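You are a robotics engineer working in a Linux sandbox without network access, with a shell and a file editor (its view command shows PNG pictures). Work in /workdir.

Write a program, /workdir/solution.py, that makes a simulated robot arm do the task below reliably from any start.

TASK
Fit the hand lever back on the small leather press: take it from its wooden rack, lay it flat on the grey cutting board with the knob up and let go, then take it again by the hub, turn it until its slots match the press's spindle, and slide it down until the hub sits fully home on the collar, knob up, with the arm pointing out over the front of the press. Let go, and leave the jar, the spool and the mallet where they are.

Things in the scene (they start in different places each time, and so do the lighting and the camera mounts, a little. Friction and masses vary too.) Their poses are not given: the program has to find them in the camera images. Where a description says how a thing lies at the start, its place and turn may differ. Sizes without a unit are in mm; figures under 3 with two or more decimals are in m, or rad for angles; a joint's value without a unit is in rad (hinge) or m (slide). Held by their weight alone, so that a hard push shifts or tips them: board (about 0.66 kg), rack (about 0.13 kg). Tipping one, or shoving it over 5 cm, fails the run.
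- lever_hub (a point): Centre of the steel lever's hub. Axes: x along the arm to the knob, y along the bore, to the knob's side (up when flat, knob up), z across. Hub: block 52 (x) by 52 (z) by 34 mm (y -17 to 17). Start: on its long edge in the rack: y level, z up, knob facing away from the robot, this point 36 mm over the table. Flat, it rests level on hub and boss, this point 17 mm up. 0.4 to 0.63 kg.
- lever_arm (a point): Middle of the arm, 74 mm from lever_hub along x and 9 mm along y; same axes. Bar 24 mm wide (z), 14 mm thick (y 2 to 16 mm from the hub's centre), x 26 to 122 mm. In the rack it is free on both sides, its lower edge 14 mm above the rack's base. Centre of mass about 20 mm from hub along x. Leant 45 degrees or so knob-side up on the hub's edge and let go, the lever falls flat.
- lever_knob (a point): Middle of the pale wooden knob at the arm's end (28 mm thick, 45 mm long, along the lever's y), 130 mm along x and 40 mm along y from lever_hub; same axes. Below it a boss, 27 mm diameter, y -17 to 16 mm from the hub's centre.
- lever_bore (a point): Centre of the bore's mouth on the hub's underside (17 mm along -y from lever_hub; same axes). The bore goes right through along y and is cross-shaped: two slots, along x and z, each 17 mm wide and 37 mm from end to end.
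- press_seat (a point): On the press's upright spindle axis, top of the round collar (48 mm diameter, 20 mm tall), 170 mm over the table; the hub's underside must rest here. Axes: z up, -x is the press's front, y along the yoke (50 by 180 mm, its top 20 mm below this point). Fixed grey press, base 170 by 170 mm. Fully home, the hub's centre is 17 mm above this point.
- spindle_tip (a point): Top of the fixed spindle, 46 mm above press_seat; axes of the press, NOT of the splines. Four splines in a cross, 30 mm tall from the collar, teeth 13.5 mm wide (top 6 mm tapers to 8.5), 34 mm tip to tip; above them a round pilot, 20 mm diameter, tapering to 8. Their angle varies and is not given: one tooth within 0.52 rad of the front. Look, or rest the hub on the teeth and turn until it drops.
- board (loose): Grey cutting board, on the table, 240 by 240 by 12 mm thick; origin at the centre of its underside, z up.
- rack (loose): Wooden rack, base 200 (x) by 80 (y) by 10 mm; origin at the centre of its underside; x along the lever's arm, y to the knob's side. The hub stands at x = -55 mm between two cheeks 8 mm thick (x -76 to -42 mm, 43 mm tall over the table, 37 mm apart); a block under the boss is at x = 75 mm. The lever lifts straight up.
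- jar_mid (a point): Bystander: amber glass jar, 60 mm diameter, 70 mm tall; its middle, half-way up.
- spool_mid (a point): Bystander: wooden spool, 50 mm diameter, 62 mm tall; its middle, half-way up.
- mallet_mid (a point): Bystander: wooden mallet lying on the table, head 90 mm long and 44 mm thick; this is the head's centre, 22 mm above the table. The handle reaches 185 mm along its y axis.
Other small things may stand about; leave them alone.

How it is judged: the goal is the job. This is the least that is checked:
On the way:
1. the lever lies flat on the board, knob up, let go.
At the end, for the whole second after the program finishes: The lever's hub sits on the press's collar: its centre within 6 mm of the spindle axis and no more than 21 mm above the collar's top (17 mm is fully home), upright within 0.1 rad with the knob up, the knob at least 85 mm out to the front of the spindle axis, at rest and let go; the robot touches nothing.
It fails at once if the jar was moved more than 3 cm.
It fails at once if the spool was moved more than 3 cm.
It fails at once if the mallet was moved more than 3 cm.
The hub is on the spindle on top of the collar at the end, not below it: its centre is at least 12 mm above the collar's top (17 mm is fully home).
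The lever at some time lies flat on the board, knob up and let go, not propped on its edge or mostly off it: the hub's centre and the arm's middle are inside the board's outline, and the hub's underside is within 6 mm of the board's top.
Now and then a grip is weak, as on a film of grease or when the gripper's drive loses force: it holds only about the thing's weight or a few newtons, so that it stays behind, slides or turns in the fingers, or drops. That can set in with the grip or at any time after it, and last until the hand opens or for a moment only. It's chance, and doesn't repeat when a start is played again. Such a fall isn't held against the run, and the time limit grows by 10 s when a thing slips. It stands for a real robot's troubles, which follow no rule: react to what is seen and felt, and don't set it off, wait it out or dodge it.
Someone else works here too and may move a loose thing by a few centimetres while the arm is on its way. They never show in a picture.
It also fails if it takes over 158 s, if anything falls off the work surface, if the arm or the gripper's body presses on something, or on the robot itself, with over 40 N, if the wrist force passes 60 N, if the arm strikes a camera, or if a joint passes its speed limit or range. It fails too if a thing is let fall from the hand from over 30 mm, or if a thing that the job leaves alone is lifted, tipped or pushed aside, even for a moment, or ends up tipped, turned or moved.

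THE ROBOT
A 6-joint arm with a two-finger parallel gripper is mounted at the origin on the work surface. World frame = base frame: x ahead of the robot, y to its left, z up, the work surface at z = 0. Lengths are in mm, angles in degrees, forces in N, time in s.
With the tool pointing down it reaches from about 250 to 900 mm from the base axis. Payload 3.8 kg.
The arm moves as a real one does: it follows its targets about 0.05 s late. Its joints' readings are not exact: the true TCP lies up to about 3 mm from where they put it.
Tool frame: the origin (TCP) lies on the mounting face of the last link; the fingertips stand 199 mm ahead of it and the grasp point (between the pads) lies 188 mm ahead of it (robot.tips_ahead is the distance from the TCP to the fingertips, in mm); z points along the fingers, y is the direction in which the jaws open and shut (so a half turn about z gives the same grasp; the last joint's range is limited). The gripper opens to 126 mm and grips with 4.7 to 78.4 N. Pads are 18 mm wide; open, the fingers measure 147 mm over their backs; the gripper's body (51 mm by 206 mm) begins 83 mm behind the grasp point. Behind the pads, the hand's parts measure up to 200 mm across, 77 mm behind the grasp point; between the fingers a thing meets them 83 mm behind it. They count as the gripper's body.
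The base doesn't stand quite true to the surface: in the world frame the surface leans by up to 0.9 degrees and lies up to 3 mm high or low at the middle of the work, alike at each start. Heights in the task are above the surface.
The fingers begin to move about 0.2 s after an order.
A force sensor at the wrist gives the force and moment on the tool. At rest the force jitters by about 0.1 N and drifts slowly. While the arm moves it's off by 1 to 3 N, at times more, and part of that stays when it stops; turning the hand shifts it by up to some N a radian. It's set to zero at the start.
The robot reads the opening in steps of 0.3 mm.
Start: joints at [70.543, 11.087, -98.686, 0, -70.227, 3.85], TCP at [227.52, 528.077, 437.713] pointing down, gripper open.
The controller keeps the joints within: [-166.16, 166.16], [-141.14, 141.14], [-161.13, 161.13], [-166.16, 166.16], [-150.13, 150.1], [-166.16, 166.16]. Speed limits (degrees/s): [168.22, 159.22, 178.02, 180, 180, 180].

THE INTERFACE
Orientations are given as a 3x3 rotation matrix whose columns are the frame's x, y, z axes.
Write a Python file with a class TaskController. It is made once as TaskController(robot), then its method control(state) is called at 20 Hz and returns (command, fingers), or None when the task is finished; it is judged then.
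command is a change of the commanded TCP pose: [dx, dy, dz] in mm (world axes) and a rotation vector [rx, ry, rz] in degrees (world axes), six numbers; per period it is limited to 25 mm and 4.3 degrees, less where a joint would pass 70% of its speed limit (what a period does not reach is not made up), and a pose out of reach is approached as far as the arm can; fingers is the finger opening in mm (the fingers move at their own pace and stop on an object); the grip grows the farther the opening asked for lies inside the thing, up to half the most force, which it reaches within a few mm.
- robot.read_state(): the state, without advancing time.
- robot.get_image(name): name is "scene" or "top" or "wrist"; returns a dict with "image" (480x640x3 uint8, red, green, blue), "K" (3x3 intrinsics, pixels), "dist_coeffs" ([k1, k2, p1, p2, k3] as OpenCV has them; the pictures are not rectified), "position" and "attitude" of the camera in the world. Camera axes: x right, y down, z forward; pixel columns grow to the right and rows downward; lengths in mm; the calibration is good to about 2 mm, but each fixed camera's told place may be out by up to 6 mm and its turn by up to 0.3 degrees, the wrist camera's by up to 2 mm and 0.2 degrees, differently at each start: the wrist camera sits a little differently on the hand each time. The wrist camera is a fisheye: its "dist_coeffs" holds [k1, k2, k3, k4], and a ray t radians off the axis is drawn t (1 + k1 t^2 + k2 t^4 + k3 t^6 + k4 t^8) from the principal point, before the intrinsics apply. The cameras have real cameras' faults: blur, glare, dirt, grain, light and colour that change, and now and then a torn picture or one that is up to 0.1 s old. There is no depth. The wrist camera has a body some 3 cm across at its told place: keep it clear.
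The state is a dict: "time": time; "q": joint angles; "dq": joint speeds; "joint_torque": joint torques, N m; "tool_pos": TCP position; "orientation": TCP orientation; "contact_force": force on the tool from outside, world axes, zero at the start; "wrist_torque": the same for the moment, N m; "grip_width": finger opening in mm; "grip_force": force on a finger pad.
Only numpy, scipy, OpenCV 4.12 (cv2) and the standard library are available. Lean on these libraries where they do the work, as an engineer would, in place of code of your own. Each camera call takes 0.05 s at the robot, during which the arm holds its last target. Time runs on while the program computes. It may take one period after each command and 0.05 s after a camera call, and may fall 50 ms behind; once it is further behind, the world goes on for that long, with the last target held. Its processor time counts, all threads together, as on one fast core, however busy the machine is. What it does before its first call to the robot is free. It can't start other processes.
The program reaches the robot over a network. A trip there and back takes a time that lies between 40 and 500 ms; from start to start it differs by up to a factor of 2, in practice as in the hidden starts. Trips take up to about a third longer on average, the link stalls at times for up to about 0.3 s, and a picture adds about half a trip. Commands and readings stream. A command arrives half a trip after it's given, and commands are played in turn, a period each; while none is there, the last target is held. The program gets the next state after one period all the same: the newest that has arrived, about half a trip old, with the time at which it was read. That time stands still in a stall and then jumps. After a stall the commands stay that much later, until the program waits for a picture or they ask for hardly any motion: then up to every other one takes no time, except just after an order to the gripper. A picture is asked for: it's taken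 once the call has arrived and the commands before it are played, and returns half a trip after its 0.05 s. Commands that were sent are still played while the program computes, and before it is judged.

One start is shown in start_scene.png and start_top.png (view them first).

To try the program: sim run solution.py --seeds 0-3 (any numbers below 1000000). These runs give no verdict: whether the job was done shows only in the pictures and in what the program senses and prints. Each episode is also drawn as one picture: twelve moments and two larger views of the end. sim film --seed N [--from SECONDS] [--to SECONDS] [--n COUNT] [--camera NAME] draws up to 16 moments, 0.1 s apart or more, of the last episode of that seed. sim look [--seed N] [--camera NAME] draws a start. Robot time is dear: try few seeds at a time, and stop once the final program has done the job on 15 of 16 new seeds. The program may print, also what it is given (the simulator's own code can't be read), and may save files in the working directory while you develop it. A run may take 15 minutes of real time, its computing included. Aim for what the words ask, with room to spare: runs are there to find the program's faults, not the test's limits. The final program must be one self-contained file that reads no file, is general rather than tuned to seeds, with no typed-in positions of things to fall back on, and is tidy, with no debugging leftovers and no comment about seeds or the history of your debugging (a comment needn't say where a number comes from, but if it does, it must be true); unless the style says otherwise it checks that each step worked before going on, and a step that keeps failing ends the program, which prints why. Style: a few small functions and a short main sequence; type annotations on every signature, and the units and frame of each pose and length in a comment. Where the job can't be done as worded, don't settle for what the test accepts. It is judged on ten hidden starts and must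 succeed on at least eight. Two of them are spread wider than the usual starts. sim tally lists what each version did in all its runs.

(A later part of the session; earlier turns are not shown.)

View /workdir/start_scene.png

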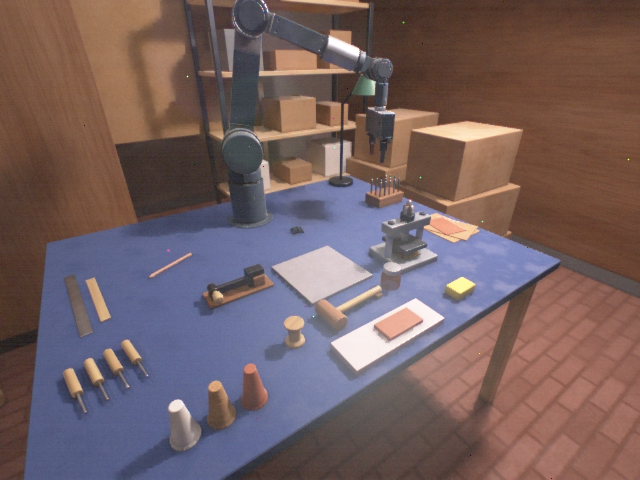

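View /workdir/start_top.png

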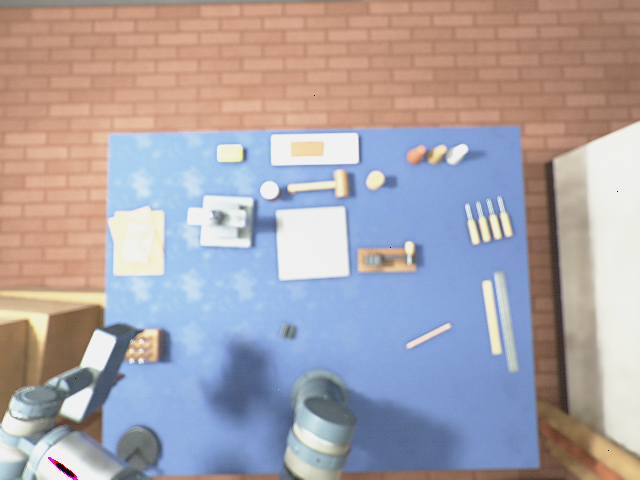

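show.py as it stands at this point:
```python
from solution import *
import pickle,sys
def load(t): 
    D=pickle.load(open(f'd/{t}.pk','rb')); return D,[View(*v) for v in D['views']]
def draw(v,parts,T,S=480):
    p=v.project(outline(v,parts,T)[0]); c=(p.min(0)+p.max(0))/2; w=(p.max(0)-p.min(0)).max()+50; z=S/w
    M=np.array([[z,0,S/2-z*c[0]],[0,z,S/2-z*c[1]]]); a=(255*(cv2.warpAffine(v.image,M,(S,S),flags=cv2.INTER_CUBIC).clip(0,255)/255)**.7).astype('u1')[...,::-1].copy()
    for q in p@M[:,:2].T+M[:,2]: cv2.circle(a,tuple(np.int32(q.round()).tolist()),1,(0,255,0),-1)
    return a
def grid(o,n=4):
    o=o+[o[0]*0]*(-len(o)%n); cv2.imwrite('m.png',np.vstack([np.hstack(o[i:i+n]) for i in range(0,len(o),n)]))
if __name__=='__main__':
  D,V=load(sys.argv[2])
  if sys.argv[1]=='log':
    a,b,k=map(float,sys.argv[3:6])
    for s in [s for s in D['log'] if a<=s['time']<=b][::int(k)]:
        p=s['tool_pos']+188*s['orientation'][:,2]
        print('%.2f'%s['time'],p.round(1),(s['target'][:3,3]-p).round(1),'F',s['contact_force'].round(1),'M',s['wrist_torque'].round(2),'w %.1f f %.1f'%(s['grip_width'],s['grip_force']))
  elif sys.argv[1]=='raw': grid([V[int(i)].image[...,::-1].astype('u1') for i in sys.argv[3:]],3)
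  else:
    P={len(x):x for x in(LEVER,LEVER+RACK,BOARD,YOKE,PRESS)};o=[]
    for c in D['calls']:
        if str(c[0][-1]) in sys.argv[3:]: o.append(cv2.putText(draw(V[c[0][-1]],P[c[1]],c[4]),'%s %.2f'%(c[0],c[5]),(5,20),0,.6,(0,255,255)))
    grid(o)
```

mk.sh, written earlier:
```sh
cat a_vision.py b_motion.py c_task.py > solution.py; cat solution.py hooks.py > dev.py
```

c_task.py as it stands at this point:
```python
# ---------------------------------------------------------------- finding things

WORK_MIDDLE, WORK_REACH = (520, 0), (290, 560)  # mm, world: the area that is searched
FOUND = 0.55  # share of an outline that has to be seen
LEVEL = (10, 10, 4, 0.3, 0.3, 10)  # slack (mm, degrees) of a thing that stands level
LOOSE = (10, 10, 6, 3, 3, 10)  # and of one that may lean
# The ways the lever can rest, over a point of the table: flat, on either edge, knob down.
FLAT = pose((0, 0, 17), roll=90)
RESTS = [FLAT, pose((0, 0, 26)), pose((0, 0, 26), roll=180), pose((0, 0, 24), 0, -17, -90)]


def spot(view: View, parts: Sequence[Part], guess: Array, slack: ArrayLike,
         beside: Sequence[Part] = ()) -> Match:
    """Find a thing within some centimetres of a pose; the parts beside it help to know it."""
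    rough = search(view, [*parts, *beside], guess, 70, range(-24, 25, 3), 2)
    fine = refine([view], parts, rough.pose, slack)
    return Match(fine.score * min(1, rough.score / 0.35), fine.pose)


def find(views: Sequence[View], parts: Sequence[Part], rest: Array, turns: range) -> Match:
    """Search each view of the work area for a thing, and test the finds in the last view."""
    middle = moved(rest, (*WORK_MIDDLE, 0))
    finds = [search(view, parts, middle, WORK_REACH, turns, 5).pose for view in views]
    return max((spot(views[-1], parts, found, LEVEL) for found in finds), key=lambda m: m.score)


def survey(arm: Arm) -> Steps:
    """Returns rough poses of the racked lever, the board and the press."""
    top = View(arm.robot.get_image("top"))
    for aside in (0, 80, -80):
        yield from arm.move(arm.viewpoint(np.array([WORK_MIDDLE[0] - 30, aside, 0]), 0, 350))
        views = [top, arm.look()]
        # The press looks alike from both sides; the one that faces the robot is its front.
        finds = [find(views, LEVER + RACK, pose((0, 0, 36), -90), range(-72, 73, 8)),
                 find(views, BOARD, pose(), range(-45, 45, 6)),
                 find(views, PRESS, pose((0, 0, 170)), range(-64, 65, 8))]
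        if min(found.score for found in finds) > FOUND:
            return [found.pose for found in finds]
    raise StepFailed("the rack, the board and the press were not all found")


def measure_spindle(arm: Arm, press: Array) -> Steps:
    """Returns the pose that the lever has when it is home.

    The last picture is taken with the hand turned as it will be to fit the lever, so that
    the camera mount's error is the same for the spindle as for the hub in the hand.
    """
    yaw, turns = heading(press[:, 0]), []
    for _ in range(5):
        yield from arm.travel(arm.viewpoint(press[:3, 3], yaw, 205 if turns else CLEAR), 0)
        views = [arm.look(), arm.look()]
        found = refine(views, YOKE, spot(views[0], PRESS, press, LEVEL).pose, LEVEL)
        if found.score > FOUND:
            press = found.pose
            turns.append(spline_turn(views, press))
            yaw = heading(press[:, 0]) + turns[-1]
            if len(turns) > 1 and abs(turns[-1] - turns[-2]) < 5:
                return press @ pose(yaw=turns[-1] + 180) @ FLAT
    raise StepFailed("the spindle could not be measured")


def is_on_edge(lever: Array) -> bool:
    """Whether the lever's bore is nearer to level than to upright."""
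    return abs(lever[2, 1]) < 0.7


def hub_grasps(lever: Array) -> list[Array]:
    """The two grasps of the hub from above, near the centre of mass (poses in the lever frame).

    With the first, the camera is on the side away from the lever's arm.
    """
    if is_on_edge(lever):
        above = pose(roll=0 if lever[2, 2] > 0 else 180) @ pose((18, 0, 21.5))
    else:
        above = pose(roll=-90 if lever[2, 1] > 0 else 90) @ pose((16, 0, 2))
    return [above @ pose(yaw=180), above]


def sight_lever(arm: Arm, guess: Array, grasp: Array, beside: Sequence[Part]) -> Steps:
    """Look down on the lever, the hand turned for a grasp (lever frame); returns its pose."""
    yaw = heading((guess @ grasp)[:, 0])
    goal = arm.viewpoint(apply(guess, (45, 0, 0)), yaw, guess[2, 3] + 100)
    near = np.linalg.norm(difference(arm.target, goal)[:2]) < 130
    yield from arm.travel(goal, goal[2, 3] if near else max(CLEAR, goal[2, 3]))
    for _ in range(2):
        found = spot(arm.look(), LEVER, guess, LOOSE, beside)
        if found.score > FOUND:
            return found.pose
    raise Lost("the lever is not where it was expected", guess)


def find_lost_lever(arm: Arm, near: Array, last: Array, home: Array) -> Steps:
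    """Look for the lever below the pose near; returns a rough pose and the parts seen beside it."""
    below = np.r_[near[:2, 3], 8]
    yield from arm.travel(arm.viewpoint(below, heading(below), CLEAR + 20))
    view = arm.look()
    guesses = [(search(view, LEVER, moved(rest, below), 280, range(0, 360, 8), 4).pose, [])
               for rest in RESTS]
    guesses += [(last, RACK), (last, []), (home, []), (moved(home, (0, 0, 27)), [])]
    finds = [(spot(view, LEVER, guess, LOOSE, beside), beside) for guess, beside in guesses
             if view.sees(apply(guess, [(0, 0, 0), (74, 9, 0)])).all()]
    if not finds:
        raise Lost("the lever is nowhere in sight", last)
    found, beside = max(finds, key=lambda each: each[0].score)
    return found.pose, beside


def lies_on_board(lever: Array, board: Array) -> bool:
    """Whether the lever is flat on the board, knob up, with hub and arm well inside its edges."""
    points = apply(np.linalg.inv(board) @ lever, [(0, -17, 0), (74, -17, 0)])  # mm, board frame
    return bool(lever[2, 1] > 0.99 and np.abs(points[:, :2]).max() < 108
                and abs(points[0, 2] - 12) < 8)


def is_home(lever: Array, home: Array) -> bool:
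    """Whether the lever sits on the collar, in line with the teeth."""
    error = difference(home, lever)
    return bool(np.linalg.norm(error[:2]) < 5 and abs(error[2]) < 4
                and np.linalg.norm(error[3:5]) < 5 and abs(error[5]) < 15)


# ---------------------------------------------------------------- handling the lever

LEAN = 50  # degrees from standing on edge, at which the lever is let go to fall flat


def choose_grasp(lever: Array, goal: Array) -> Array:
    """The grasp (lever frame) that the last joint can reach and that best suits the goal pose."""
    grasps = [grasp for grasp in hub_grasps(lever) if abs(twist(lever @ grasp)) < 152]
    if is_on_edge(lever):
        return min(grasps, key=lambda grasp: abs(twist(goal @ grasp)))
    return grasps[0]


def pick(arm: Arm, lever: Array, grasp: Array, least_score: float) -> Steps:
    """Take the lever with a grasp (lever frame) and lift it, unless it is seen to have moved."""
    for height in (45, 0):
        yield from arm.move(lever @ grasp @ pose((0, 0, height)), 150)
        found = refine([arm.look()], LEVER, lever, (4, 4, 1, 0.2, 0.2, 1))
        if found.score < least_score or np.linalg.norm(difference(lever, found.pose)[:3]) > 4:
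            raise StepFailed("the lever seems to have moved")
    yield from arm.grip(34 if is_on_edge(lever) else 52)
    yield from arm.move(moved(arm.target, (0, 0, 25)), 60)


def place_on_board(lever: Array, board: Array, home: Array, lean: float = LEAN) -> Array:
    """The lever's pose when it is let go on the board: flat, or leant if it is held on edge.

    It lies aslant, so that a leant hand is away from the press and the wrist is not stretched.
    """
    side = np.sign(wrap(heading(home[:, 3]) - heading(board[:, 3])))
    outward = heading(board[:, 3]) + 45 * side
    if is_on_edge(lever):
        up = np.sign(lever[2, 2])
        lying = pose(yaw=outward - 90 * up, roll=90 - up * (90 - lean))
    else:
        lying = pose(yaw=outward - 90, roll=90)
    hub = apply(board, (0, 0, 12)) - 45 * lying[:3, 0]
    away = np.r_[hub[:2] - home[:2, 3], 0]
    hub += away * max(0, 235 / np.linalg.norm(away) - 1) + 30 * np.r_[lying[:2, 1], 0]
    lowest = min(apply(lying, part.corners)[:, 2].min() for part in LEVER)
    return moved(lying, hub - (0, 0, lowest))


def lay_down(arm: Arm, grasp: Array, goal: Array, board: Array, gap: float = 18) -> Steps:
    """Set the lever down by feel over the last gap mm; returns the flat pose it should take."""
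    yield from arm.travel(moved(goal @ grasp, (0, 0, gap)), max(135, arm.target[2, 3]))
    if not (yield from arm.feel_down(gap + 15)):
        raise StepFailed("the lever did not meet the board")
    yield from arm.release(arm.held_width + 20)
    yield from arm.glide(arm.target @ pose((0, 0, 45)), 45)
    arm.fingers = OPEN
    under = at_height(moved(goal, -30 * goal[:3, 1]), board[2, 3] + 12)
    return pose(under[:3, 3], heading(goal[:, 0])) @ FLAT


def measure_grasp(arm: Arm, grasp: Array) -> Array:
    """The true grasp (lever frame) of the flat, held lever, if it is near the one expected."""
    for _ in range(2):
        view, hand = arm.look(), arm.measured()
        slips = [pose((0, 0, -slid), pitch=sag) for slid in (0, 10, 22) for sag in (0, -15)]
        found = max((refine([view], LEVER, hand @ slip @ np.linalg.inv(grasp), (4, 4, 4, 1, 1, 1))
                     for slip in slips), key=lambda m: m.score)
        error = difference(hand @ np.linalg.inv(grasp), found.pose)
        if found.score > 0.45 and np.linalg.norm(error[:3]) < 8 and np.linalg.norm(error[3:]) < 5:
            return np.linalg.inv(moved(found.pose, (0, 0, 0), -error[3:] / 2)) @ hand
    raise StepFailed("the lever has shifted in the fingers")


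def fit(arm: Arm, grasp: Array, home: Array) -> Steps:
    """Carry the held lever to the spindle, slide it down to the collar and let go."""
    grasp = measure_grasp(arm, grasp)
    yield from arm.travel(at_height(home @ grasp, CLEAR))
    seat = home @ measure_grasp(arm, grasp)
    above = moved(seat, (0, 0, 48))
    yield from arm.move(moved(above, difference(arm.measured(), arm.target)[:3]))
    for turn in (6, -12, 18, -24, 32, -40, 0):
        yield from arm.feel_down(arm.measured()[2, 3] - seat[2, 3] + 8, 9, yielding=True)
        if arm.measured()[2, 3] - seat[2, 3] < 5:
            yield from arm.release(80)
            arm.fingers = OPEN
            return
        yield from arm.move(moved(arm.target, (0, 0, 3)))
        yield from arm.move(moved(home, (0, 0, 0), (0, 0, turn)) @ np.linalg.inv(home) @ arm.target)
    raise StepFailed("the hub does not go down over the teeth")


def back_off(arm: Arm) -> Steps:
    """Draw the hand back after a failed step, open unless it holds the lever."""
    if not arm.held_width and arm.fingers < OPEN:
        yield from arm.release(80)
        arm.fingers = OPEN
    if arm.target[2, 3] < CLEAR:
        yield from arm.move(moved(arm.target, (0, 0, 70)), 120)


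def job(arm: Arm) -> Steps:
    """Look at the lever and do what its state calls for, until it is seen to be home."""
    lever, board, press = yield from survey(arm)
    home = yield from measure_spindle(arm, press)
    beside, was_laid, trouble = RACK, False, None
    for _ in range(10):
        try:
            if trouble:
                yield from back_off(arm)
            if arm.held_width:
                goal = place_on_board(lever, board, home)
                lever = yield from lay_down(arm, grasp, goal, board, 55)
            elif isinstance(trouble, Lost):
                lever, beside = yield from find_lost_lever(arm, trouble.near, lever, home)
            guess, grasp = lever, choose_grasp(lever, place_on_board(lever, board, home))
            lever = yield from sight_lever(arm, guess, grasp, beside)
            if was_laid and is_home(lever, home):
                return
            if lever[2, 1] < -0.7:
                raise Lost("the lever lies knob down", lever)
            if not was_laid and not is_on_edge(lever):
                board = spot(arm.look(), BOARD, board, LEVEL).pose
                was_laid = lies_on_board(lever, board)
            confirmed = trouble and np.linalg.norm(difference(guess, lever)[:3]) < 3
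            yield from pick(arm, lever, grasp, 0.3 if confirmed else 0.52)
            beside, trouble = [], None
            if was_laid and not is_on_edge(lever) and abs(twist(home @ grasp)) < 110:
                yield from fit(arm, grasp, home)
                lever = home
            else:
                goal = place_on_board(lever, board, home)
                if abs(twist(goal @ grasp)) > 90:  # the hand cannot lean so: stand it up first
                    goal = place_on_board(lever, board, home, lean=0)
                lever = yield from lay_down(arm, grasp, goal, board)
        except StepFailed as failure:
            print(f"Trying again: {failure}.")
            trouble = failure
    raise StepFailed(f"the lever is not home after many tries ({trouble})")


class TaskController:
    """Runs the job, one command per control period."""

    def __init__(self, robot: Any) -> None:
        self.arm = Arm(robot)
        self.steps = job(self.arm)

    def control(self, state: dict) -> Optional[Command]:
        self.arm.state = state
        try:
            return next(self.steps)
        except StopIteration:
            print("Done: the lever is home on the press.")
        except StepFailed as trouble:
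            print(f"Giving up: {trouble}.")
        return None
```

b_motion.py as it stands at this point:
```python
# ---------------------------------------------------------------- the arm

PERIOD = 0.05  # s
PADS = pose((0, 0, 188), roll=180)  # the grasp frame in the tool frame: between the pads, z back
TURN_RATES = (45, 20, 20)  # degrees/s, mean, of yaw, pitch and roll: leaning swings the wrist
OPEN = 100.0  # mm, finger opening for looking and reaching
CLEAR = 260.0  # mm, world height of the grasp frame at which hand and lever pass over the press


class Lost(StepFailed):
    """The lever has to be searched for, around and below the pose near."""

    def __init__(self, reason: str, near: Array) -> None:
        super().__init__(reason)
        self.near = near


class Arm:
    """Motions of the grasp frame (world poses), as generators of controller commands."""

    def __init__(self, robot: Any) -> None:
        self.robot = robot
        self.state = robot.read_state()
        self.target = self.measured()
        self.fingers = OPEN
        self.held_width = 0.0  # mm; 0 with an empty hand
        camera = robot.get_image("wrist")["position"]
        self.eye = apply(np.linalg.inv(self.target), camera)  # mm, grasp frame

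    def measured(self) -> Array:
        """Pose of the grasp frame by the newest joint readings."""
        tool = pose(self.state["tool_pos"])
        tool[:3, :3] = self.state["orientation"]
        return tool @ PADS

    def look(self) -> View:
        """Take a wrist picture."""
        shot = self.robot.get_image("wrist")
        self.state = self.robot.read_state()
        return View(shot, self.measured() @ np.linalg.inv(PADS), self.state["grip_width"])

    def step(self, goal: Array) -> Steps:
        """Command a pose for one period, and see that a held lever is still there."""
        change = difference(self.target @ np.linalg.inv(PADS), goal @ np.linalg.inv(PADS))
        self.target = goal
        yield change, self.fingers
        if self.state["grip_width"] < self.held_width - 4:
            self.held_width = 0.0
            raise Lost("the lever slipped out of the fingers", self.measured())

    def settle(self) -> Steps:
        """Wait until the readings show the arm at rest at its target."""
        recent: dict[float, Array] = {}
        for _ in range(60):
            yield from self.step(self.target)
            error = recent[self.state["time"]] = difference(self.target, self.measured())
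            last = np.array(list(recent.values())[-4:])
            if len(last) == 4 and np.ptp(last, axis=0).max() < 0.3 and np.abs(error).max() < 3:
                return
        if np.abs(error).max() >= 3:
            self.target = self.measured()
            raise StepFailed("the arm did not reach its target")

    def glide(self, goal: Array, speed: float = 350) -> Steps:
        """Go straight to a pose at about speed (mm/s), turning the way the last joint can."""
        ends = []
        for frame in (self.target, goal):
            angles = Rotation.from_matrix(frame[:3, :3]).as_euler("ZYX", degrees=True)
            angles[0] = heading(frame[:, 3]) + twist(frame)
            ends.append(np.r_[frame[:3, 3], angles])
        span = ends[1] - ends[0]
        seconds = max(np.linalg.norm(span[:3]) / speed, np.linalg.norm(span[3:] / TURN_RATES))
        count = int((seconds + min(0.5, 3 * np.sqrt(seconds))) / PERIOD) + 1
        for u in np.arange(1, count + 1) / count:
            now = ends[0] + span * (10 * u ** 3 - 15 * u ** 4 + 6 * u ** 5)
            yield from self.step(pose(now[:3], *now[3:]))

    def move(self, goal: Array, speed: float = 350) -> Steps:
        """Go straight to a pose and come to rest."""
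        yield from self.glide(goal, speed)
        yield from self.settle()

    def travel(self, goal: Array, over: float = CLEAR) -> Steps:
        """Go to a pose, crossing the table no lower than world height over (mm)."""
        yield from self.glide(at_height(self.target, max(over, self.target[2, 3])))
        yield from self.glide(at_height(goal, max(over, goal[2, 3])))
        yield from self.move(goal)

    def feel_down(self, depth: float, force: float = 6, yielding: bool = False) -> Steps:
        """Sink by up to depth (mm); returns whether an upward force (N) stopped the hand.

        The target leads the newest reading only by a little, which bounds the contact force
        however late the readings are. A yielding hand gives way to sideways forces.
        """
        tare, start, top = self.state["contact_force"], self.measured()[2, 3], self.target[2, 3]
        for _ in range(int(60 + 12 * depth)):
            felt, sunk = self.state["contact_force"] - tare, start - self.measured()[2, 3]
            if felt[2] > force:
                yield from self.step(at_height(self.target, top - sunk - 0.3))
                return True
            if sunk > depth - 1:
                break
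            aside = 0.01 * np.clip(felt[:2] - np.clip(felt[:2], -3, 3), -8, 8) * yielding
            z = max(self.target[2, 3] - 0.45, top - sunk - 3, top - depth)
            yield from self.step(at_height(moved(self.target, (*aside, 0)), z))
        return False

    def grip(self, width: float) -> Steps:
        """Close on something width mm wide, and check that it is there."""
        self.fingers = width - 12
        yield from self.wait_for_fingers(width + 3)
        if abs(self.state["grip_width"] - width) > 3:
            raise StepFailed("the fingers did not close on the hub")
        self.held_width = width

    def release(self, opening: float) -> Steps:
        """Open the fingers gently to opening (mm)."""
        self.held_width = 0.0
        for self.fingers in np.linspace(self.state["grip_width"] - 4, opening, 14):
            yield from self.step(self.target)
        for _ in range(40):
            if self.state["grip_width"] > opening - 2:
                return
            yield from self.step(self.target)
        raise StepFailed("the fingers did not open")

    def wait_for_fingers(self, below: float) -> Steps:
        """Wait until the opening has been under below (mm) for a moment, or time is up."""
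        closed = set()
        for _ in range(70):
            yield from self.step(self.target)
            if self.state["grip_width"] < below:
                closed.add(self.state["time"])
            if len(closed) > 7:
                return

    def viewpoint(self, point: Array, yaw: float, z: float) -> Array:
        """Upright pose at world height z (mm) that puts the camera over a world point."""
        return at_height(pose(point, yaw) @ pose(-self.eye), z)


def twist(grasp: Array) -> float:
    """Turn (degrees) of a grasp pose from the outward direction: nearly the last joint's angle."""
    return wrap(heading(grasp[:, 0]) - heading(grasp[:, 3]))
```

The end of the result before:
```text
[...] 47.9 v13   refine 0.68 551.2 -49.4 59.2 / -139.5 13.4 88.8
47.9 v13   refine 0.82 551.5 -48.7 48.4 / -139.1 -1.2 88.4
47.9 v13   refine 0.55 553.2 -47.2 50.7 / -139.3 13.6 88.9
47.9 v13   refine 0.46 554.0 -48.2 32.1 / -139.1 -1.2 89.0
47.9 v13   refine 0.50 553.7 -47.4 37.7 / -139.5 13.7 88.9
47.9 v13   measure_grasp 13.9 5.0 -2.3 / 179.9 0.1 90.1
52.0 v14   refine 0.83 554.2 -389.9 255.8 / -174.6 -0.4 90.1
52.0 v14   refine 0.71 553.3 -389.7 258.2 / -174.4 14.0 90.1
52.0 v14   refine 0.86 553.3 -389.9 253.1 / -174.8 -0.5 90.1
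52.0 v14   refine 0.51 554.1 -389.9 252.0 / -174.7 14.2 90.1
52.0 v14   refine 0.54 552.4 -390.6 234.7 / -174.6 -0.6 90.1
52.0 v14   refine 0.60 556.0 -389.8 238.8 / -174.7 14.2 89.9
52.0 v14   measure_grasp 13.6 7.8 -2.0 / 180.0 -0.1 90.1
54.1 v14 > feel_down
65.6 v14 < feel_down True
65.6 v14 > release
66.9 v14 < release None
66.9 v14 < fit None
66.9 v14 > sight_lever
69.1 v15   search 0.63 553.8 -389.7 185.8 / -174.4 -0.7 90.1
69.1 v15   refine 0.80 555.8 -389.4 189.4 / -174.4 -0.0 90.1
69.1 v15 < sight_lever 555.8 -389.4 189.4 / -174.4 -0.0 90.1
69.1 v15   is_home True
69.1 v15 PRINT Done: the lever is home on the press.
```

```bash
cd /workdir; python3 show.py log 7431 45.5 68 8; echo;  python3 show.py log 2862 28 42 10;echo; python3 show.py log 8803 68 87 10; python3 show.py fit 7431 14 15
```

View /workdir/m.png

View /workdir/pics/film_5_2.png

```text
45.52 [542.4 -59.   30.9] [ 0.1 -0.5  0.2] F [-1.4 -1.  -0.5] M [-0.02 -0.01 -0.01] w 100.1 f 0.0
45.92 [542.8 -59.1  31.8] [-0.3 -0.5 -0.7] F [-1.8 -0.6  0.1] M [-0.01 -0.03  0.01] w 96.4 f 0.0
46.32 [543.1 -59.3  32. ] [-0.6 -0.3 -1. ] F [-1.9 -1.6  2.7] M [-0.25 -0.09 -0.01] w 51.7 f 39.1
46.72 [543.1 -59.3  32. ] [-0.6 -0.3  2. ] F [-1.9 -1.7  2.7] M [-0.27 -0.09 -0.  ] w 51.7 f 39.1
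47.12 [543.5 -59.3  33.1] [-1.  -0.3 18.3] F [-2.  -0.3 -6.2] M [ 0.01  0.01 -0.01] w 51.7 f 39.1
47.51 [539.9 -59.2  49.3] [ 2.6 -0.4  6.7] F [-1.2 -0.6 -4.8] M [ 0.02 -0.03  0.01] w 51.7 f 39.2
47.92 [542.7 -59.3  57. ] [-0.2 -0.3 -1. ] F [-1.4 -0.5 -5.3] M [ 0.   -0.07  0.  ] w 51.7 f 39.2
49.14 [543.4 -59.3  57.5] [-0.9 -0.3 50.9] F [-1.4 -0.6 -5.3] M [ 0.   -0.07 -0.  ] w 51.7 f 39.2
49.53 [540.5 -59.2 101.8] [  2.   -0.3 131.9] F [-1.  -0.9 -7. ] M [-0.01 -0.06  0.01] w 51.7 f 39.2
49.93 [544.3 -59.4 232.4] [-1.8 -1.  27.6] F [-0.3 -0.7 -4.7] M [ 0.01 -0.12  0.  ] w 51.7 f 39.2
50.32 [543.6 -59.4 262.6] [ -1.6 -70.2  -2.6] F [-1.7 -0.6 -5.5] M [ 0.02 -0.05  0.  ] w 51.7 f 39.2
50.73 [ 540.6 -116.   262.3] [   0.4 -171.3   -2.3] F [-1.8 -0.3 -4.9] M [ 0.15 -0.07 -0.01] w 51.7 f 39.2
51.13 [ 540.5 -275.8  262.6] [  -0.3 -111.1   -2.6] F [-4.   0.3 -5.4] M [-0.07 -0.03  0.  ] w 51.7 f 39.2
51.54 [ 540.4 -385.4  261.6] [-0.3 -7.9 -1.6] F [-3.5 -2.9 -4.9] M [-0.21  0.01 -0.01] w 51.7 f 39.2
51.92 [ 540.3 -392.8  260.9] [-0.1 -0.5 -0.9] F [-4.3 -0.3 -5.2] M [ 0.   -0.02 -0.02] w 51.7 f 39.2
53.13 [ 540.4 -393.4  260.7] [  0.    0.3 -13.2] F [-4.5 -0.3 -5.4] M [-0.01 -0.01 -0.03] w 51.7 f 39.2
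53.54 [ 542.3 -394.6  252.4] [ -1.7   1.5 -11.7] F [-3.7  0.2 -5.2] M [-0.04 -0.06 -0.01] w 51.7 f 39.2
53.94 [ 540.5 -393.   240.7] [ 0.2 -0.1  0.1] F [-4.4 -0.9 -5.4] M [-0.01  0.   -0.02] w 51.7 f 39.2
54.34 [ 540.8 -392.9  240.8] [-0.2 -0.1 -1.8] F [-4.4 -0.3 -5.4] M [-0.   -0.02 -0.01] w 51.7 f 39.2
54.75 [ 541.7 -393.5  240.7] [-1.   0.4 -3. ] F [-3.9 -0.6 -5.4] M [-0.01 -0.03 -0.02] w 51.7 f 39.2
55.14 [ 540.9 -393.   239.1] [-0.3 -0.1 -3. ] F [-4.1  0.1 -5.6] M [-0.   -0.01 -0.01] w 51.7 f 39.2
55.54 [ 541.  -393.   238.1] [-0.3 -0.1 -3. ] F [-4.3 -0.  -5.5] M [ 0.    0.02 -0.01] w 51.7 f 39.2
55.94 [ 541.3 -393.3  236.3] [-0.7  0.2 -2.9] F [-4.1 -0.1 -5.5] M [-0.04 -0.05 -0.02] w 51.7 f 39.2
56.34 [ 540.9 -393.   234.6] [-0.3 -0.1 -2.7] F [-4.7 -0.3 -5.3] M [ 0.01 -0.01 -0.01] w 51.7 f 39.2
56.74 [ 540.9 -393.   232.7] [-0.3 -0.1 -2.8] F [-4.2 -0.1 -5.4] M [ 0.01 -0.   -0.04] w 51.7 f 39.2
57.13 [ 541.  -393.   231.1] [-0.4 -0.  -2.9] F [-4.4 -0.3 -5.5] M [-0.   -0.01 -0.02] w 51.7 f 39.2
57.54 [ 541.2 -392.6  228.9] [-0.5 -0.5 -2.9] F [-4.3  0.1 -5.2] M [-0.02 -0.02 -0.02] w 51.7 f 39.2
57.95 [ 541.1 -392.5  226.7] [-0.5 -0.6 -2.7] F [-4.5 -0.  -5.4] M [-0.03 -0.   -0.02] w 51.7 f 39.2
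58.33 [ 541.3 -392.6  225.2] [-0.6 -0.5 -2.7] F [-4.2  0.2 -5.6] M [-0.   -0.01 -0.01] w 51.7 f 39.2
58.73 [ 541.5 -392.7  224.1] [-0.8 -0.3 -3. ] F [-3.8 -0.7 -5.2] M [-0.03 -0.02 -0.01] w 51.7 f 39.2
59.14 [ 541.  -392.4  221.3] [-0.4 -0.7 -3. ] F [-4.4 -0.3 -5.7] M [-0.01 -0.01 -0.02] w 51.7 f 39.2
59.50 [ 541.4 -392.7  220. ] [-0.7 -0.4 -2.5] F [-4.  -0.5 -5.4] M [-0.    0.01 -0.01] w 51.7 f 39.2
59.93 [ 541.2 -392.5  218.6] [-0.5 -0.6 -3. ] F [-4.4 -0.3 -5.5] M [ 0.01  0.04 -0.02] w 51.7 f 39.2
60.35 [ 540.9 -392.4  215.6] [-0.3 -0.7 -2.4] F [-6.  -0.6 -5.6] M [-0.02  0.36 -0.03] w 51.7 f 39.2
60.74 [ 541.  -392.5  214.9] [-0.4 -0.6 -2.6] F [-9.6 -0.9 -4.3] M [-0.13  1.16 -0.08] w 51.7 f 39.2
61.14 [ 541.  -392.5  213.2] [-0.5 -0.6 -3. ] F [-10.2  -0.1  -4.5] M [ 0.02  1.28 -0.06] w 51.7 f 39.2
61.55 [ 540.9 -392.4  210.9] [-0.7 -0.7 -3. ] F [-9.6 -1.1 -4.6] M [-0.12  1.15 -0.07] w 51.7 f 39.2
61.93 [ 540.9 -392.4  209.4] [-0.9 -0.7 -2.5] F [-9.3 -0.6 -4.5] M [-0.1   1.11 -0.07] w 51.7 f 39.2
62.33 [ 540.9 -392.4  208.5] [-1.  -0.7 -2.9] F [-10.3  -1.1  -3.8] M [-0.12  1.33 -0.07] w 51.7 f 39.2
62.74 [ 540.8 -392.9  206.2] [-0.9 -0.1 -3. ] F [-5.3 -0.7 -5.3] M [-0.02  0.24 -0.05] w 51.7 f 39.2
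63.12 [ 540.4 -392.6  203.8] [-0.5 -0.4 -2.5] F [-4.4 -0.6 -5.6] M [ 0.    0.01 -0.01] w 51.7 f 39.2
63.54 [ 540.7 -392.8  203. ] [-0.8 -0.2 -2.6] F [-4.3 -0.6 -5.3] M [-0.   -0.03 -0.02] w 51.7 f 39.2
63.93 [ 539.9 -393.   200.9] [-0.1 -0.1 -3. ] F [-4.1 -0.2 -5.4] M [-0.01 -0.01 -0.01] w 51.7 f 39.2
64.33 [ 539.9 -392.9  198.2] [-0.  -0.1 -2. ] F [-4.6 -0.9 -5.4] M [-0.01 -0.01 -0.02] w 51.7 f 39.2
64.74 [ 540.7 -393.4  198.1] [-0.8  0.3 -2.9] F [-4.  -0.6 -4.8] M [-0.03 -0.03 -0.02] w 51.7 f 39.2
65.14 [ 539.9 -392.9  195.5] [-0.  -0.2 -3. ] F [-4.2 -0.3 -5.3] M [ 0.01 -0.01 -0.02] w 51.7 f 39.2
65.53 [ 540.4 -393.2  194.1] [-0.6  0.2 -2.5] F [-4.5  0.8  5.3] M [ 0.19  0.08 -0.02] w 51.7 f 39.2
65.93 [ 540.5 -393.3  194.1] [-0.6  0.2 -0.3] F [-4.6  1.9  9.3] M [ 0.47  0.16 -0.02] w 51.7 f 39.2
66.34 [ 540.4 -393.2  194. ] [-0.5  0.2 -0.2] F [-4.1 -0.4  1.5] M [-0.02 -0.02 -0.02] w 53.5 f 0.0
66.74 [ 540.4 -393.2  193.9] [-0.5  0.1 -0.1] F [-4.5 -0.2  0.3] M [ 0.   -0.01 -0.03] w 72.5 f 0.0
67.13 [ 540.4 -393.2  193.9] [-0.5  0.1 16.4] F [-4.6 -0.4  0.2] M [-0.    0.01 -0.01] w 79.9 f 0.0
67.54 [ 536.7 -391.2  200.3] [ 3.1 -1.9 81. ] F [-4.   0.4 -2. ] M [ 0.01  0.01 -0.01] w 89.0 f 0.0
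67.92 [ 540.3 -394.1  278.5] [-18.2   1.8   7.3] F [-3.9 -0.7  2.3] M [-0.01  0.01 -0.02] w 100.1 f 0.0

28.02 [547.  -60.1  95.4] [  0.1   1.6 -21.1] F [-0.2 -0.  -6.9] M [ 1.45  1.1  -0.02] w 33.7 f 39.1
28.52 [546.  -59.3  73. ] [1.1 0.7 1.3] F [ 0.5 -0.3 -6.2] M [ 1.46  1.1  -0.03] w 33.7 f 39.1
29.02 [547.  -58.6  74.8] [ 0.1  0.  -1.7] F [ 0.6 -0.4 -6.2] M [ 1.46  1.12 -0.03] w 33.7 f 39.1
29.54 [547.7 -58.1  75.1] [-0.6 -0.5 -1.7] F [-0.1 -0.3 -6.1] M [ 1.45  1.11 -0.06] w 33.7 f 39.1
30.05 [547.2 -58.2  73.9] [-0.1 -0.3 -1.7] F [ 0.4 -0.4 -5.8] M [ 1.45  1.12 -0.03] w 33.7 f 39.1
30.52 [547.1 -58.3  72.7] [ 0.  -0.2 -1.7] F [ 0.1 -0.6 -6.4] M [ 1.46  1.12 -0.03] w 33.7 f 39.1
31.05 [547.  -58.2  71.6] [ 0.1 -0.3 -1.6] F [ 0.  -0.5 -6.1] M [ 1.46  1.15 -0.07] w 33.7 f 39.1
31.53 [547.3 -57.5  70.3] [-0.2 -1.  -1.2] F [ 0.2 -0.2 -6.3] M [ 1.46  1.13 -0.06] w 33.7 f 39.1
32.03 [547.5 -58.3  69.6] [-0.4 -0.3 -1.4] F [ 0.4 -0.6 -6.1] M [ 1.47  1.13 -0.04] w 33.7 f 39.1
32.54 [547.4 -58.2  68.6] [-0.3 -0.4 -1.4] F [-0.  -0.5 -6.3] M [ 1.46  1.1  -0.01] w 33.7 f 39.1
33.03 [547.4 -58.1  67.8] [-0.3 -0.4 -1.7] F [ 0.1 -0.2 -5.9] M [1.46 1.08 0.  ] w 33.7 f 39.1
33.54 [547.7 -57.9  67.1] [-0.6 -0.6 -1.7] F [ 0.2 -0.4 -5.9] M [ 1.46  1.1  -0.03] w 33.7 f 39.1
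34.05 [547.6 -58.5  66.3] [-0.5 -0.  -1.7] F [ 0.1 -0.2 -6.1] M [ 1.43  1.13 -0.03] w 33.7 f 39.1
34.55 [547.5 -58.4  65.3] [-0.4 -0.1 -1.7] F [ 0.5 -0.2 -6.1] M [ 1.45  1.09 -0.02] w 33.7 f 39.1
35.02 [547.5 -58.3  64.5] [-0.4 -0.2 -1.7] F [ 0.4 -0.3 -6. ] M [ 1.47  1.1  -0.02] w 33.7 f 39.1
35.53 [547.4 -57.9  63.3] [-0.3 -0.6 -1.7] F [-0.1 -0.5 -5.8] M [ 1.45  1.11 -0.04] w 33.7 f 39.1
36.05 [547.3 -57.8  62.1] [-0.2 -0.7 -1.7] F [ 0.4 -0.5 -6.1] M [ 1.45  1.12 -0.02] w 33.7 f 39.1
36.53 [547.1 -58.5  60.9] [-0.1 -0.  -1.7] F [ 0.1 -0.3 -6. ] M [ 1.45  1.12 -0.03] w 33.7 f 39.1
37.02 [547.  -58.4  59.7] [ 0.  -0.2 -1.7] F [ 0.  -0.4 -5.9] M [ 1.44  1.11 -0.05] w 33.7 f 39.1
37.52 [546.9 -58.2  58.4] [ 0.2 -0.3 -1.3] F [ 0.6 -0.4 -6. ] M [ 1.49  1.13 -0.03] w 33.7 f 39.1
38.04 [547.9 -57.7  58. ] [-0.8 -0.8 -1.3] F [ 0.  -0.4 -5.8] M [ 1.46  1.12 -0.03] w 33.7 f 39.1
38.55 [547.6 -58.5  57.4] [-0.5  0.  -1.6] F [ 0.1 -1.2 -5.9] M [ 1.44  1.16 -0.1 ] w 33.7 f 39.1
39.03 [547.5 -58.5  56.8] [-0.4 -0.1 -1.7] F [ 0.4 -0.5 -5.7] M [ 1.46  1.09 -0.04] w 33.7 f 39.1
39.55 [547.5 -58.   55.8] [-0.4 -0.5 -1.7] F [ 0.5 -0.4 -5.2] M [ 1.41  1.06 -0.03] w 33.7 f 39.1
40.04 [547.4 -57.9  54.6] [-0.3 -0.6 -1.7] F [-0.4 -0.6 -1.9] M [ 0.96  0.76 -0.1 ] w 33.7 f 39.1
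40.54 [547.9 -57.7  54.3] [-0.8 -0.8  1.2] F [-1.3 -2.3  9.1] M [-0.84 -0.48 -0.4 ] w 33.7 f 39.1
41.04 [547.6 -57.7  54. ] [-0.5 -0.8  1.5] F [ 0.6  0.1 -1.6] M [0.86 0.52 0.09] w 39.5 f 0.6
41.55 [547.7 -58.   56.2] [-0.6 -0.4 -0.6] F [ 0.5 -0.5 -2.3] M [ 0.81  0.61 -0.01] w 53.9 f 0.6

68.00 [451.9 323.9 260.3] [ -0.2  -0.5 -23.3] F [-2.2 -0.8 -6.1] M [-0.   -0.03 -0.02] w 51.7 f 39.2
68.47 [452.6 324.5 244.5] [-0.9 -1.  -8.3] F [-1.9 -1.5 -6.8] M [-0.   -0.02 -0.02] w 51.7 f 39.2
69.00 [451.3 323.4 235.9] [ 0.4  0.  -1.5] F [-2.  -0.7 -5.6] M [ 0.   -0.03 -0.03] w 51.7 f 39.2
69.46 [451.7 323.7 235.9] [ 0.  -0.3 -2.8] F [-2.1 -0.7 -5.9] M [-0.01 -0.01 -0.02] w 51.7 f 39.2
69.97 [452.2 324.1 234.8] [-0.5 -0.7 -2.7] F [-2.4 -0.9 -5.8] M [-0.01 -0.02 -0.03] w 51.7 f 39.2
70.50 [451.9 323.9 234.4] [-0.2 -0.4 -2.6] F [-2.2 -0.6 -5.8] M [ 0.   -0.03 -0.02] w 51.7 f 39.2
71.01 [452.2 323.2 232.7] [-0.5  0.2 -2.8] F [-2.  -1.1 -5.5] M [-0.02 -0.02 -0.02] w 51.7 f 39.2
71.47 [452.1 323.1 230.3] [-0.4  0.4 -2. ] F [-2.3 -0.4 -6.1] M [-0.02 -0.01 -0.03] w 51.7 f 39.2
72.01 [452.4 323.4 230.2] [-0.7  0.1 -2.8] F [-2.1 -0.3 -6. ] M [-0.01 -0.01 -0.04] w 51.7 f 39.2
72.51 [452.2 323.2 228.1] [-0.5  0.3 -2.8] F [-1.9 -0.4 -5.3] M [-0.02 -0.01 -0.02] w 51.7 f 39.2
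73.00 [452.3 323.2 226.1] [-0.6  0.2 -1.7] F [-1.9 -1.  -5.9] M [-0.03 -0.01 -0.04] w 51.7 f 39.2
73.48 [452.1 323.1 225.8] [-0.4  0.4 -2.8] F [-2.1 -0.7 -5.4] M [-0.01 -0.02 -0.02] w 51.7 f 39.2
73.99 [452.2 323.1 223.5] [-0.4  0.3 -2.8] F [-2.1 -0.7 -5.6] M [-0.   -0.02 -0.02] w 51.7 f 39.2
74.50 [452.5 323.4 221.9] [-0.8  0.1 -2. ] F [-2.6 -0.7 -5.9] M [-0.02 -0.01 -0.03] w 51.7 f 39.2
75.01 [452.2 323.1 221.2] [-0.5  0.3 -2.8] F [-2.3 -0.7 -5.9] M [-0.01 -0.03 -0.04] w 51.7 f 39.2
75.47 [452.2 323.1 219. ] [-0.4  0.3 -2.7] F [-2.2 -0.9 -5.9] M [-0.01 -0.01 -0.04] w 51.7 f 39.2
76.00 [452.3 323.2 217.9] [-0.6  0.2 -2.2] F [-2.2 -1.3 -5.6] M [-0.01 -0.01 -0.03] w 51.7 f 39.2
76.50 [451.5 324.  216.6] [ 0.2 -0.5 -2.8] F [-2.  -0.8 -5.6] M [-0.01 -0.01 -0.01] w 51.7 f 39.2
76.97 [451.5 323.9 214.3] [ 0.3 -0.5 -2.5] F [-2.  -0.6 -5.7] M [-0.02 -0.03 -0.02] w 51.7 f 39.2
77.50 [452.  324.4 214.3] [-0.3 -0.9 -2.8] F [-1.8 -0.6 -5.4] M [ 0.   -0.03 -0.02] w 51.7 f 39.2
77.99 [451.5 324.  211.9] [ 0.2 -0.5 -2.8] F [-1.9 -0.8 -5.7] M [-0.01 -0.02 -0.03] w 51.7 f 39.2
78.49 [451.6 324.1 210.4] [ 0.1 -0.6 -2.2] F [-1.3 -0.8 -6.2] M [-0.01 -0.02 -0.02] w 51.7 f 39.2
78.99 [451.5 324.  209.7] [ 0.2 -0.5 -2.8] F [-2.  -1.  -5.8] M [-0.01 -0.01 -0.03] w 51.7 f 39.2
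79.51 [451.8 323.6 207.4] [-0.1 -0.2 -2.8] F [-2.  -0.6 -6. ] M [-0.   -0.03 -0.02] w 51.7 f 39.2
79.99 [452.3 323.3 205.9] [-0.6  0.1 -2.2] F [-1.6 -0.9 -5.9] M [-0.01 -0.02 -0.02] w 51.7 f 39.2
80.48 [452.2 323.1 205.2] [-0.5  0.4 -2.8] F [-2.  -0.7 -5.8] M [-0.   -0.02 -0.02] w 51.7 f 39.2
80.99 [452.2 323.  202.9] [-0.5  0.4 -2.8] F [-2.1 -0.6 -6. ] M [-0.01 -0.02 -0.03] w 51.7 f 39.2
81.48 [452.8 323.5 202.3] [-1.1 -0.1 -2.3] F [-1.9 -0.3 -5.7] M [ 0.   -0.03 -0.03] w 51.7 f 39.2
82.01 [452.2 323.1 200.8] [-0.5  0.4 -2.8] F [-1.6 -0.8 -6.1] M [ 0.01 -0.01 -0.02] w 51.7 f 39.2
82.47 [452.2 323.1 198.5] [-0.5  0.4 -2.7] F [-2.1 -1.2 -5.8] M [ 0.   -0.01 -0.03] w 51.7 f 39.2
83.00 [452.9 323.6 198.4] [-1.2 -0.2 -2.7] F [-1.7 -0.9 -5.6] M [ 0.03 -0.05 -0.01] w 51.7 f 39.2
83.50 [452.2 323.  196.3] [-0.5  0.4 -2.8] F [-2.1 -0.3 -5.9] M [-0.01 -0.   -0.03] w 51.7 f 39.2
83.98 [452.4 323.2 194.2] [-0.6  0.3 -2.1] F [-1.7 -1.2 -6.1] M [-0.02 -0.01 -0.01] w 51.7 f 39.2
84.51 [452.  323.5 194. ] [-0.3 -0.  -2.8] F [-2.3 -1.3 -5.7] M [-0.05 -0.   -0.03] w 51.7 f 39.2
85.00 [451.5 323.9 191.8] [ 0.2 -0.4 -2.8] F [-1.8 -0.6 -6.2] M [-0.   -0.03 -0.04] w 51.7 f 39.2
85.51 [451.9 324.2 189.9] [-0.2 -0.7 -2.1] F [-3.5 -0.4  3.9] M [-0.08  0.24 -0.04] w 51.7 f 39.2
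86.00 [451.9 324.2 189.9] [-0.2 -0.7 -0.1] F [-3.  -0.5  3.4] M [-0.09  0.19 -0.03] w 51.7 f 39.2
86.50 [451.9 324.1 189.7] [-0.2 -0.7  0.1] F [-1.8 -1.   0.4] M [ 0.01 -0.02 -0.02] w 53.9 f 0.0
87.00 [451.9 324.1 189.7] [-0.1 -0.6  0.2] F [-1.8 -0.8 -0.2] M [-0.01 -0.01 -0.02] w 78.3 f 0.0
```

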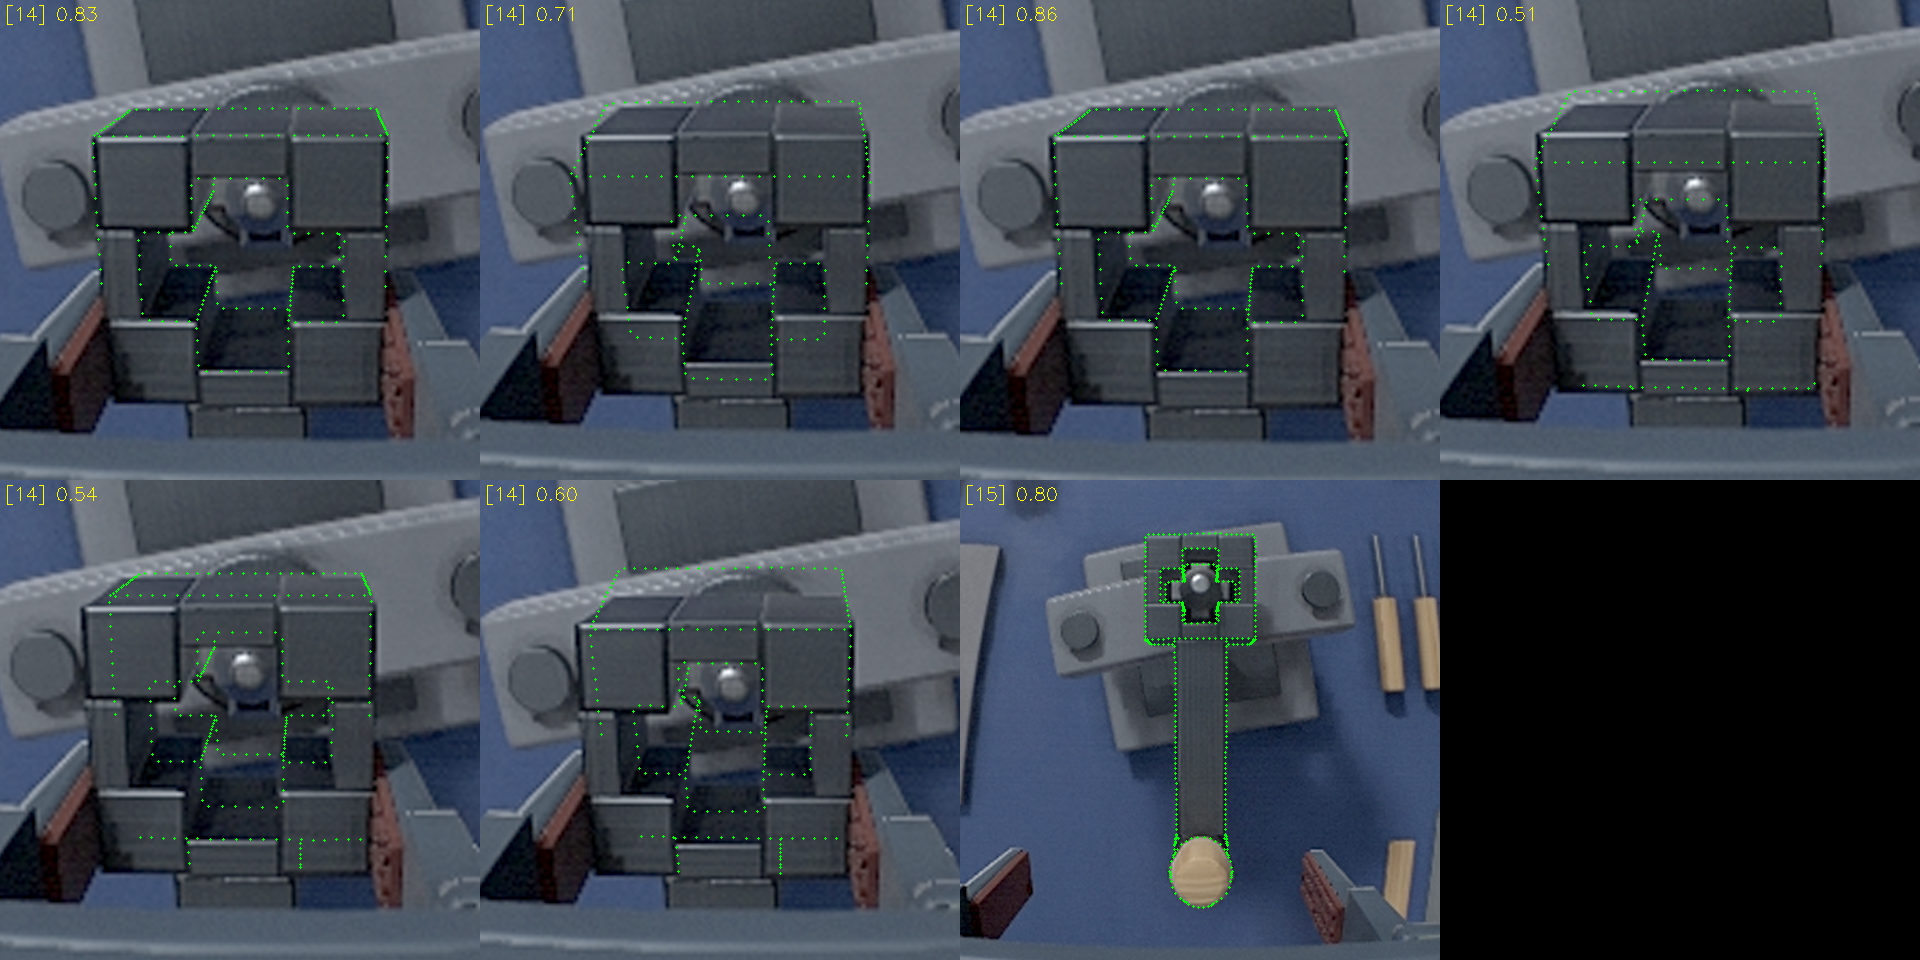

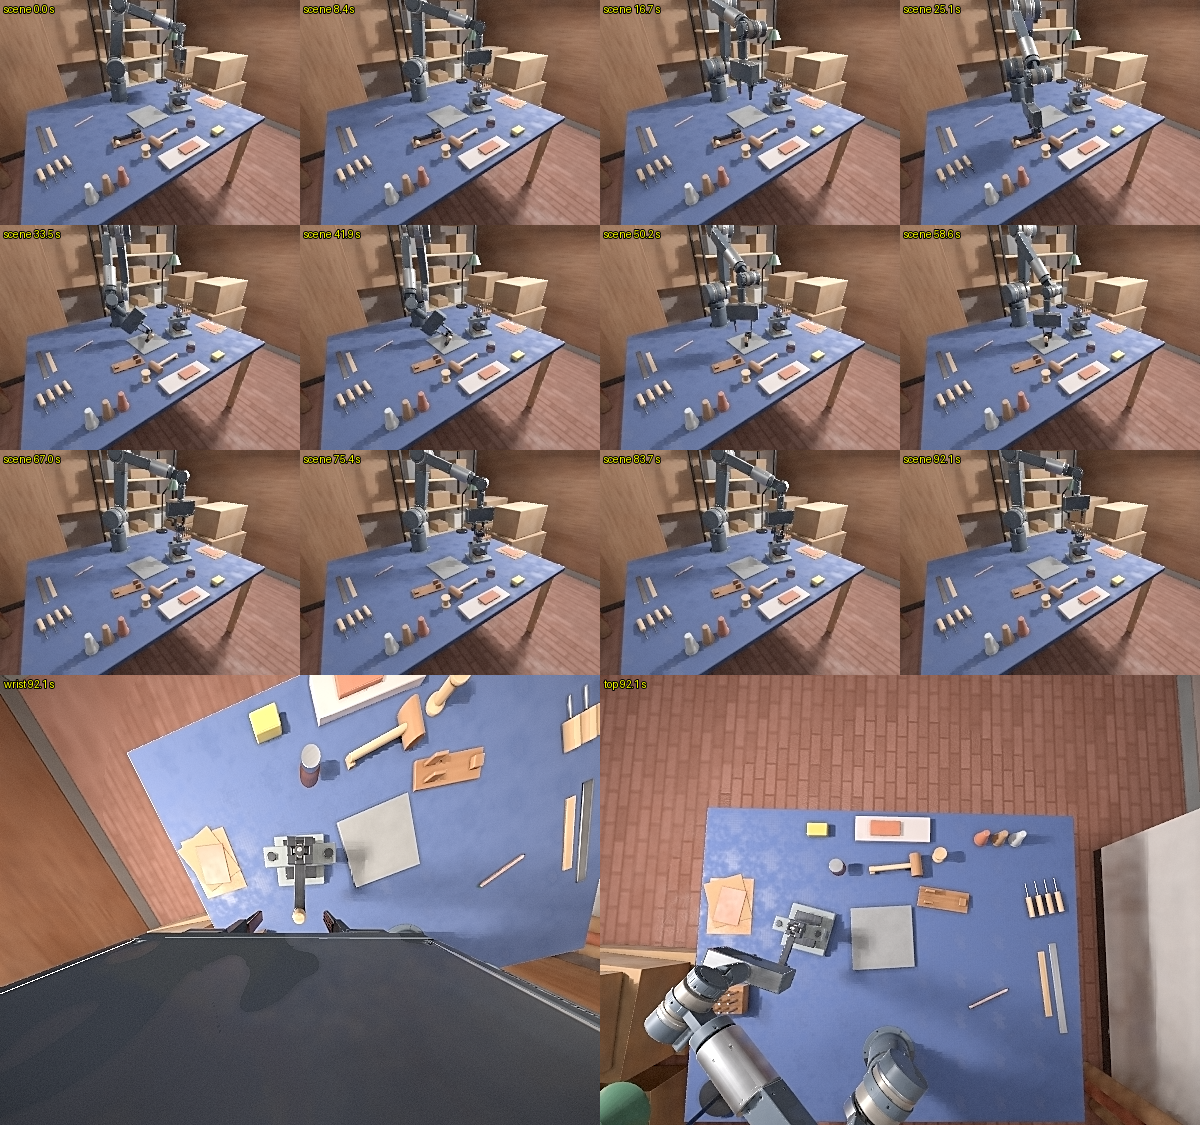

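```bash
cd /workdir; python3 - <<'E'
s=open('c_task.py').read()
s=s.replace('''        found = max((refine([view], LEVER, hand @ slip @ np.linalg.inv(grasp), (4, 4, 4, 1, 1, 1))
                     for slip in slips), key=lambda m: m.score)
''','''        fits = [refine([view], LEVER, hand @ slip @ np.linalg.inv(grasp), (4, 4, 4, 1, 1, 1))
                for slip in slips]
        found = next(m for m in fits if m.score > max(m.score for m in fits) - 0.07)
''').replace("np.linalg.norm(error[:3]) < 8 and","np.linalg.norm(error[:3]) < 12 and")
s=s.replace("    grasp = measure_grasp(arm, grasp)\n","    measure_grasp(arm, grasp)\n")
s=s.replace("seat[2, 3] < 5:","seat[2, 3] < 9:").replace("abs(error[2]) < 4","abs(error[2]) < 8")
open('c_task.py','w').write(s)
s=open('b_motion.py').read()
a=s.index('        tare, start, top');b=s.index('    def grip(')
s=s[:a]+'''        tare, floor = self.state["contact_force"], self.target[2, 3] - depth
        for _ in range(int(60 + 12 * depth)):
            felt, z = self.state["contact_force"] - tare, self.measured()[2, 3]
            if felt[2] > force:
                yield from self.step(at_height(self.target, z))
                return True
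            if z < floor:
                break
            aside = 0.01 * np.clip(felt[:2] - np.clip(felt[:2], -3, 3), -8, 8) * yielding
            yield from self.step(at_height(moved(self.target, (*aside, 0)),
                                           max(self.target[2, 3] - 0.45, z - 3.7)))
        return False

'''+s[b:]
open('b_motion.py','w').write(s)
E
sh mk.sh; sim run dev.py --seeds 11,23,28,16,9 || echo fail
```

```text
seed 11: ran (12.98 s, 2.33 s of it while the program computed)
  peaks (forces smoothed over 0.04 s; joint_speed as a share of its limit): {'wrist_N': 1.55, 'joint_speed': 0.38}
  printed:
    tag 5434
    10.0 Giving up: the rack, the board and the press were not all found.
seed 23: ran (76.13 s, 2.15 s of it while the program computed)
  peaks (forces smoothed over 0.04 s; joint_speed as a share of its limit): {'wrist_N': 18.43, 'joint_speed': 0.48}; upsets: ['board was moved 27 mm at 14.7 s']
  printed:
    tag 0818
    73.8 Done: the lever is home on the press.
seed 28: ran (99.82 s, 3.75 s of it while the program computed)
  peaks (forces smoothed over 0.04 s; joint_speed as a share of its limit): {'wrist_N': 20.73, 'joint_speed': 0.46}
  printed:
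    tag 0141
    46.5 Trying again: the lever is not where it was expected.
    97.2 Done: the lever is home on the press.
seed 16: ran (75.37 s, 2.18 s of it while the program computed)
  peaks (forces smoothed over 0.04 s; joint_speed as a share of its limit): {'wrist_N': 24.64, 'joint_speed': 0.5}; upsets: ['board was moved 20 mm at 10.8 s']
  printed:
    tag 7830
    73.0 Done: the lever is home on the press.
seed 9: ran (83.35 s, 2.23 s of it while the program computed)
  peaks (forces smoothed over 0.04 s; joint_speed as a share of its limit): {'wrist_N': 23.51, 'joint_speed': 0.47}; upsets: ['board was moved 22 mm at 32.2 s']
  printed:
    tag 8747
    80.8 Done: the lever is home on the press.
seed 9 drawn, picture: /workdir/pics/film_10_9.png
seed 11 drawn, picture: /workdir/pics/film_10_11.png
seed 16 drawn, picture: /workdir/pics/film_10_16.png
seed 23 drawn, picture: /workdir/pics/film_10_23.png
seed 28 drawn, picture: /workdir/pics/film_10_28.png
5 run
```

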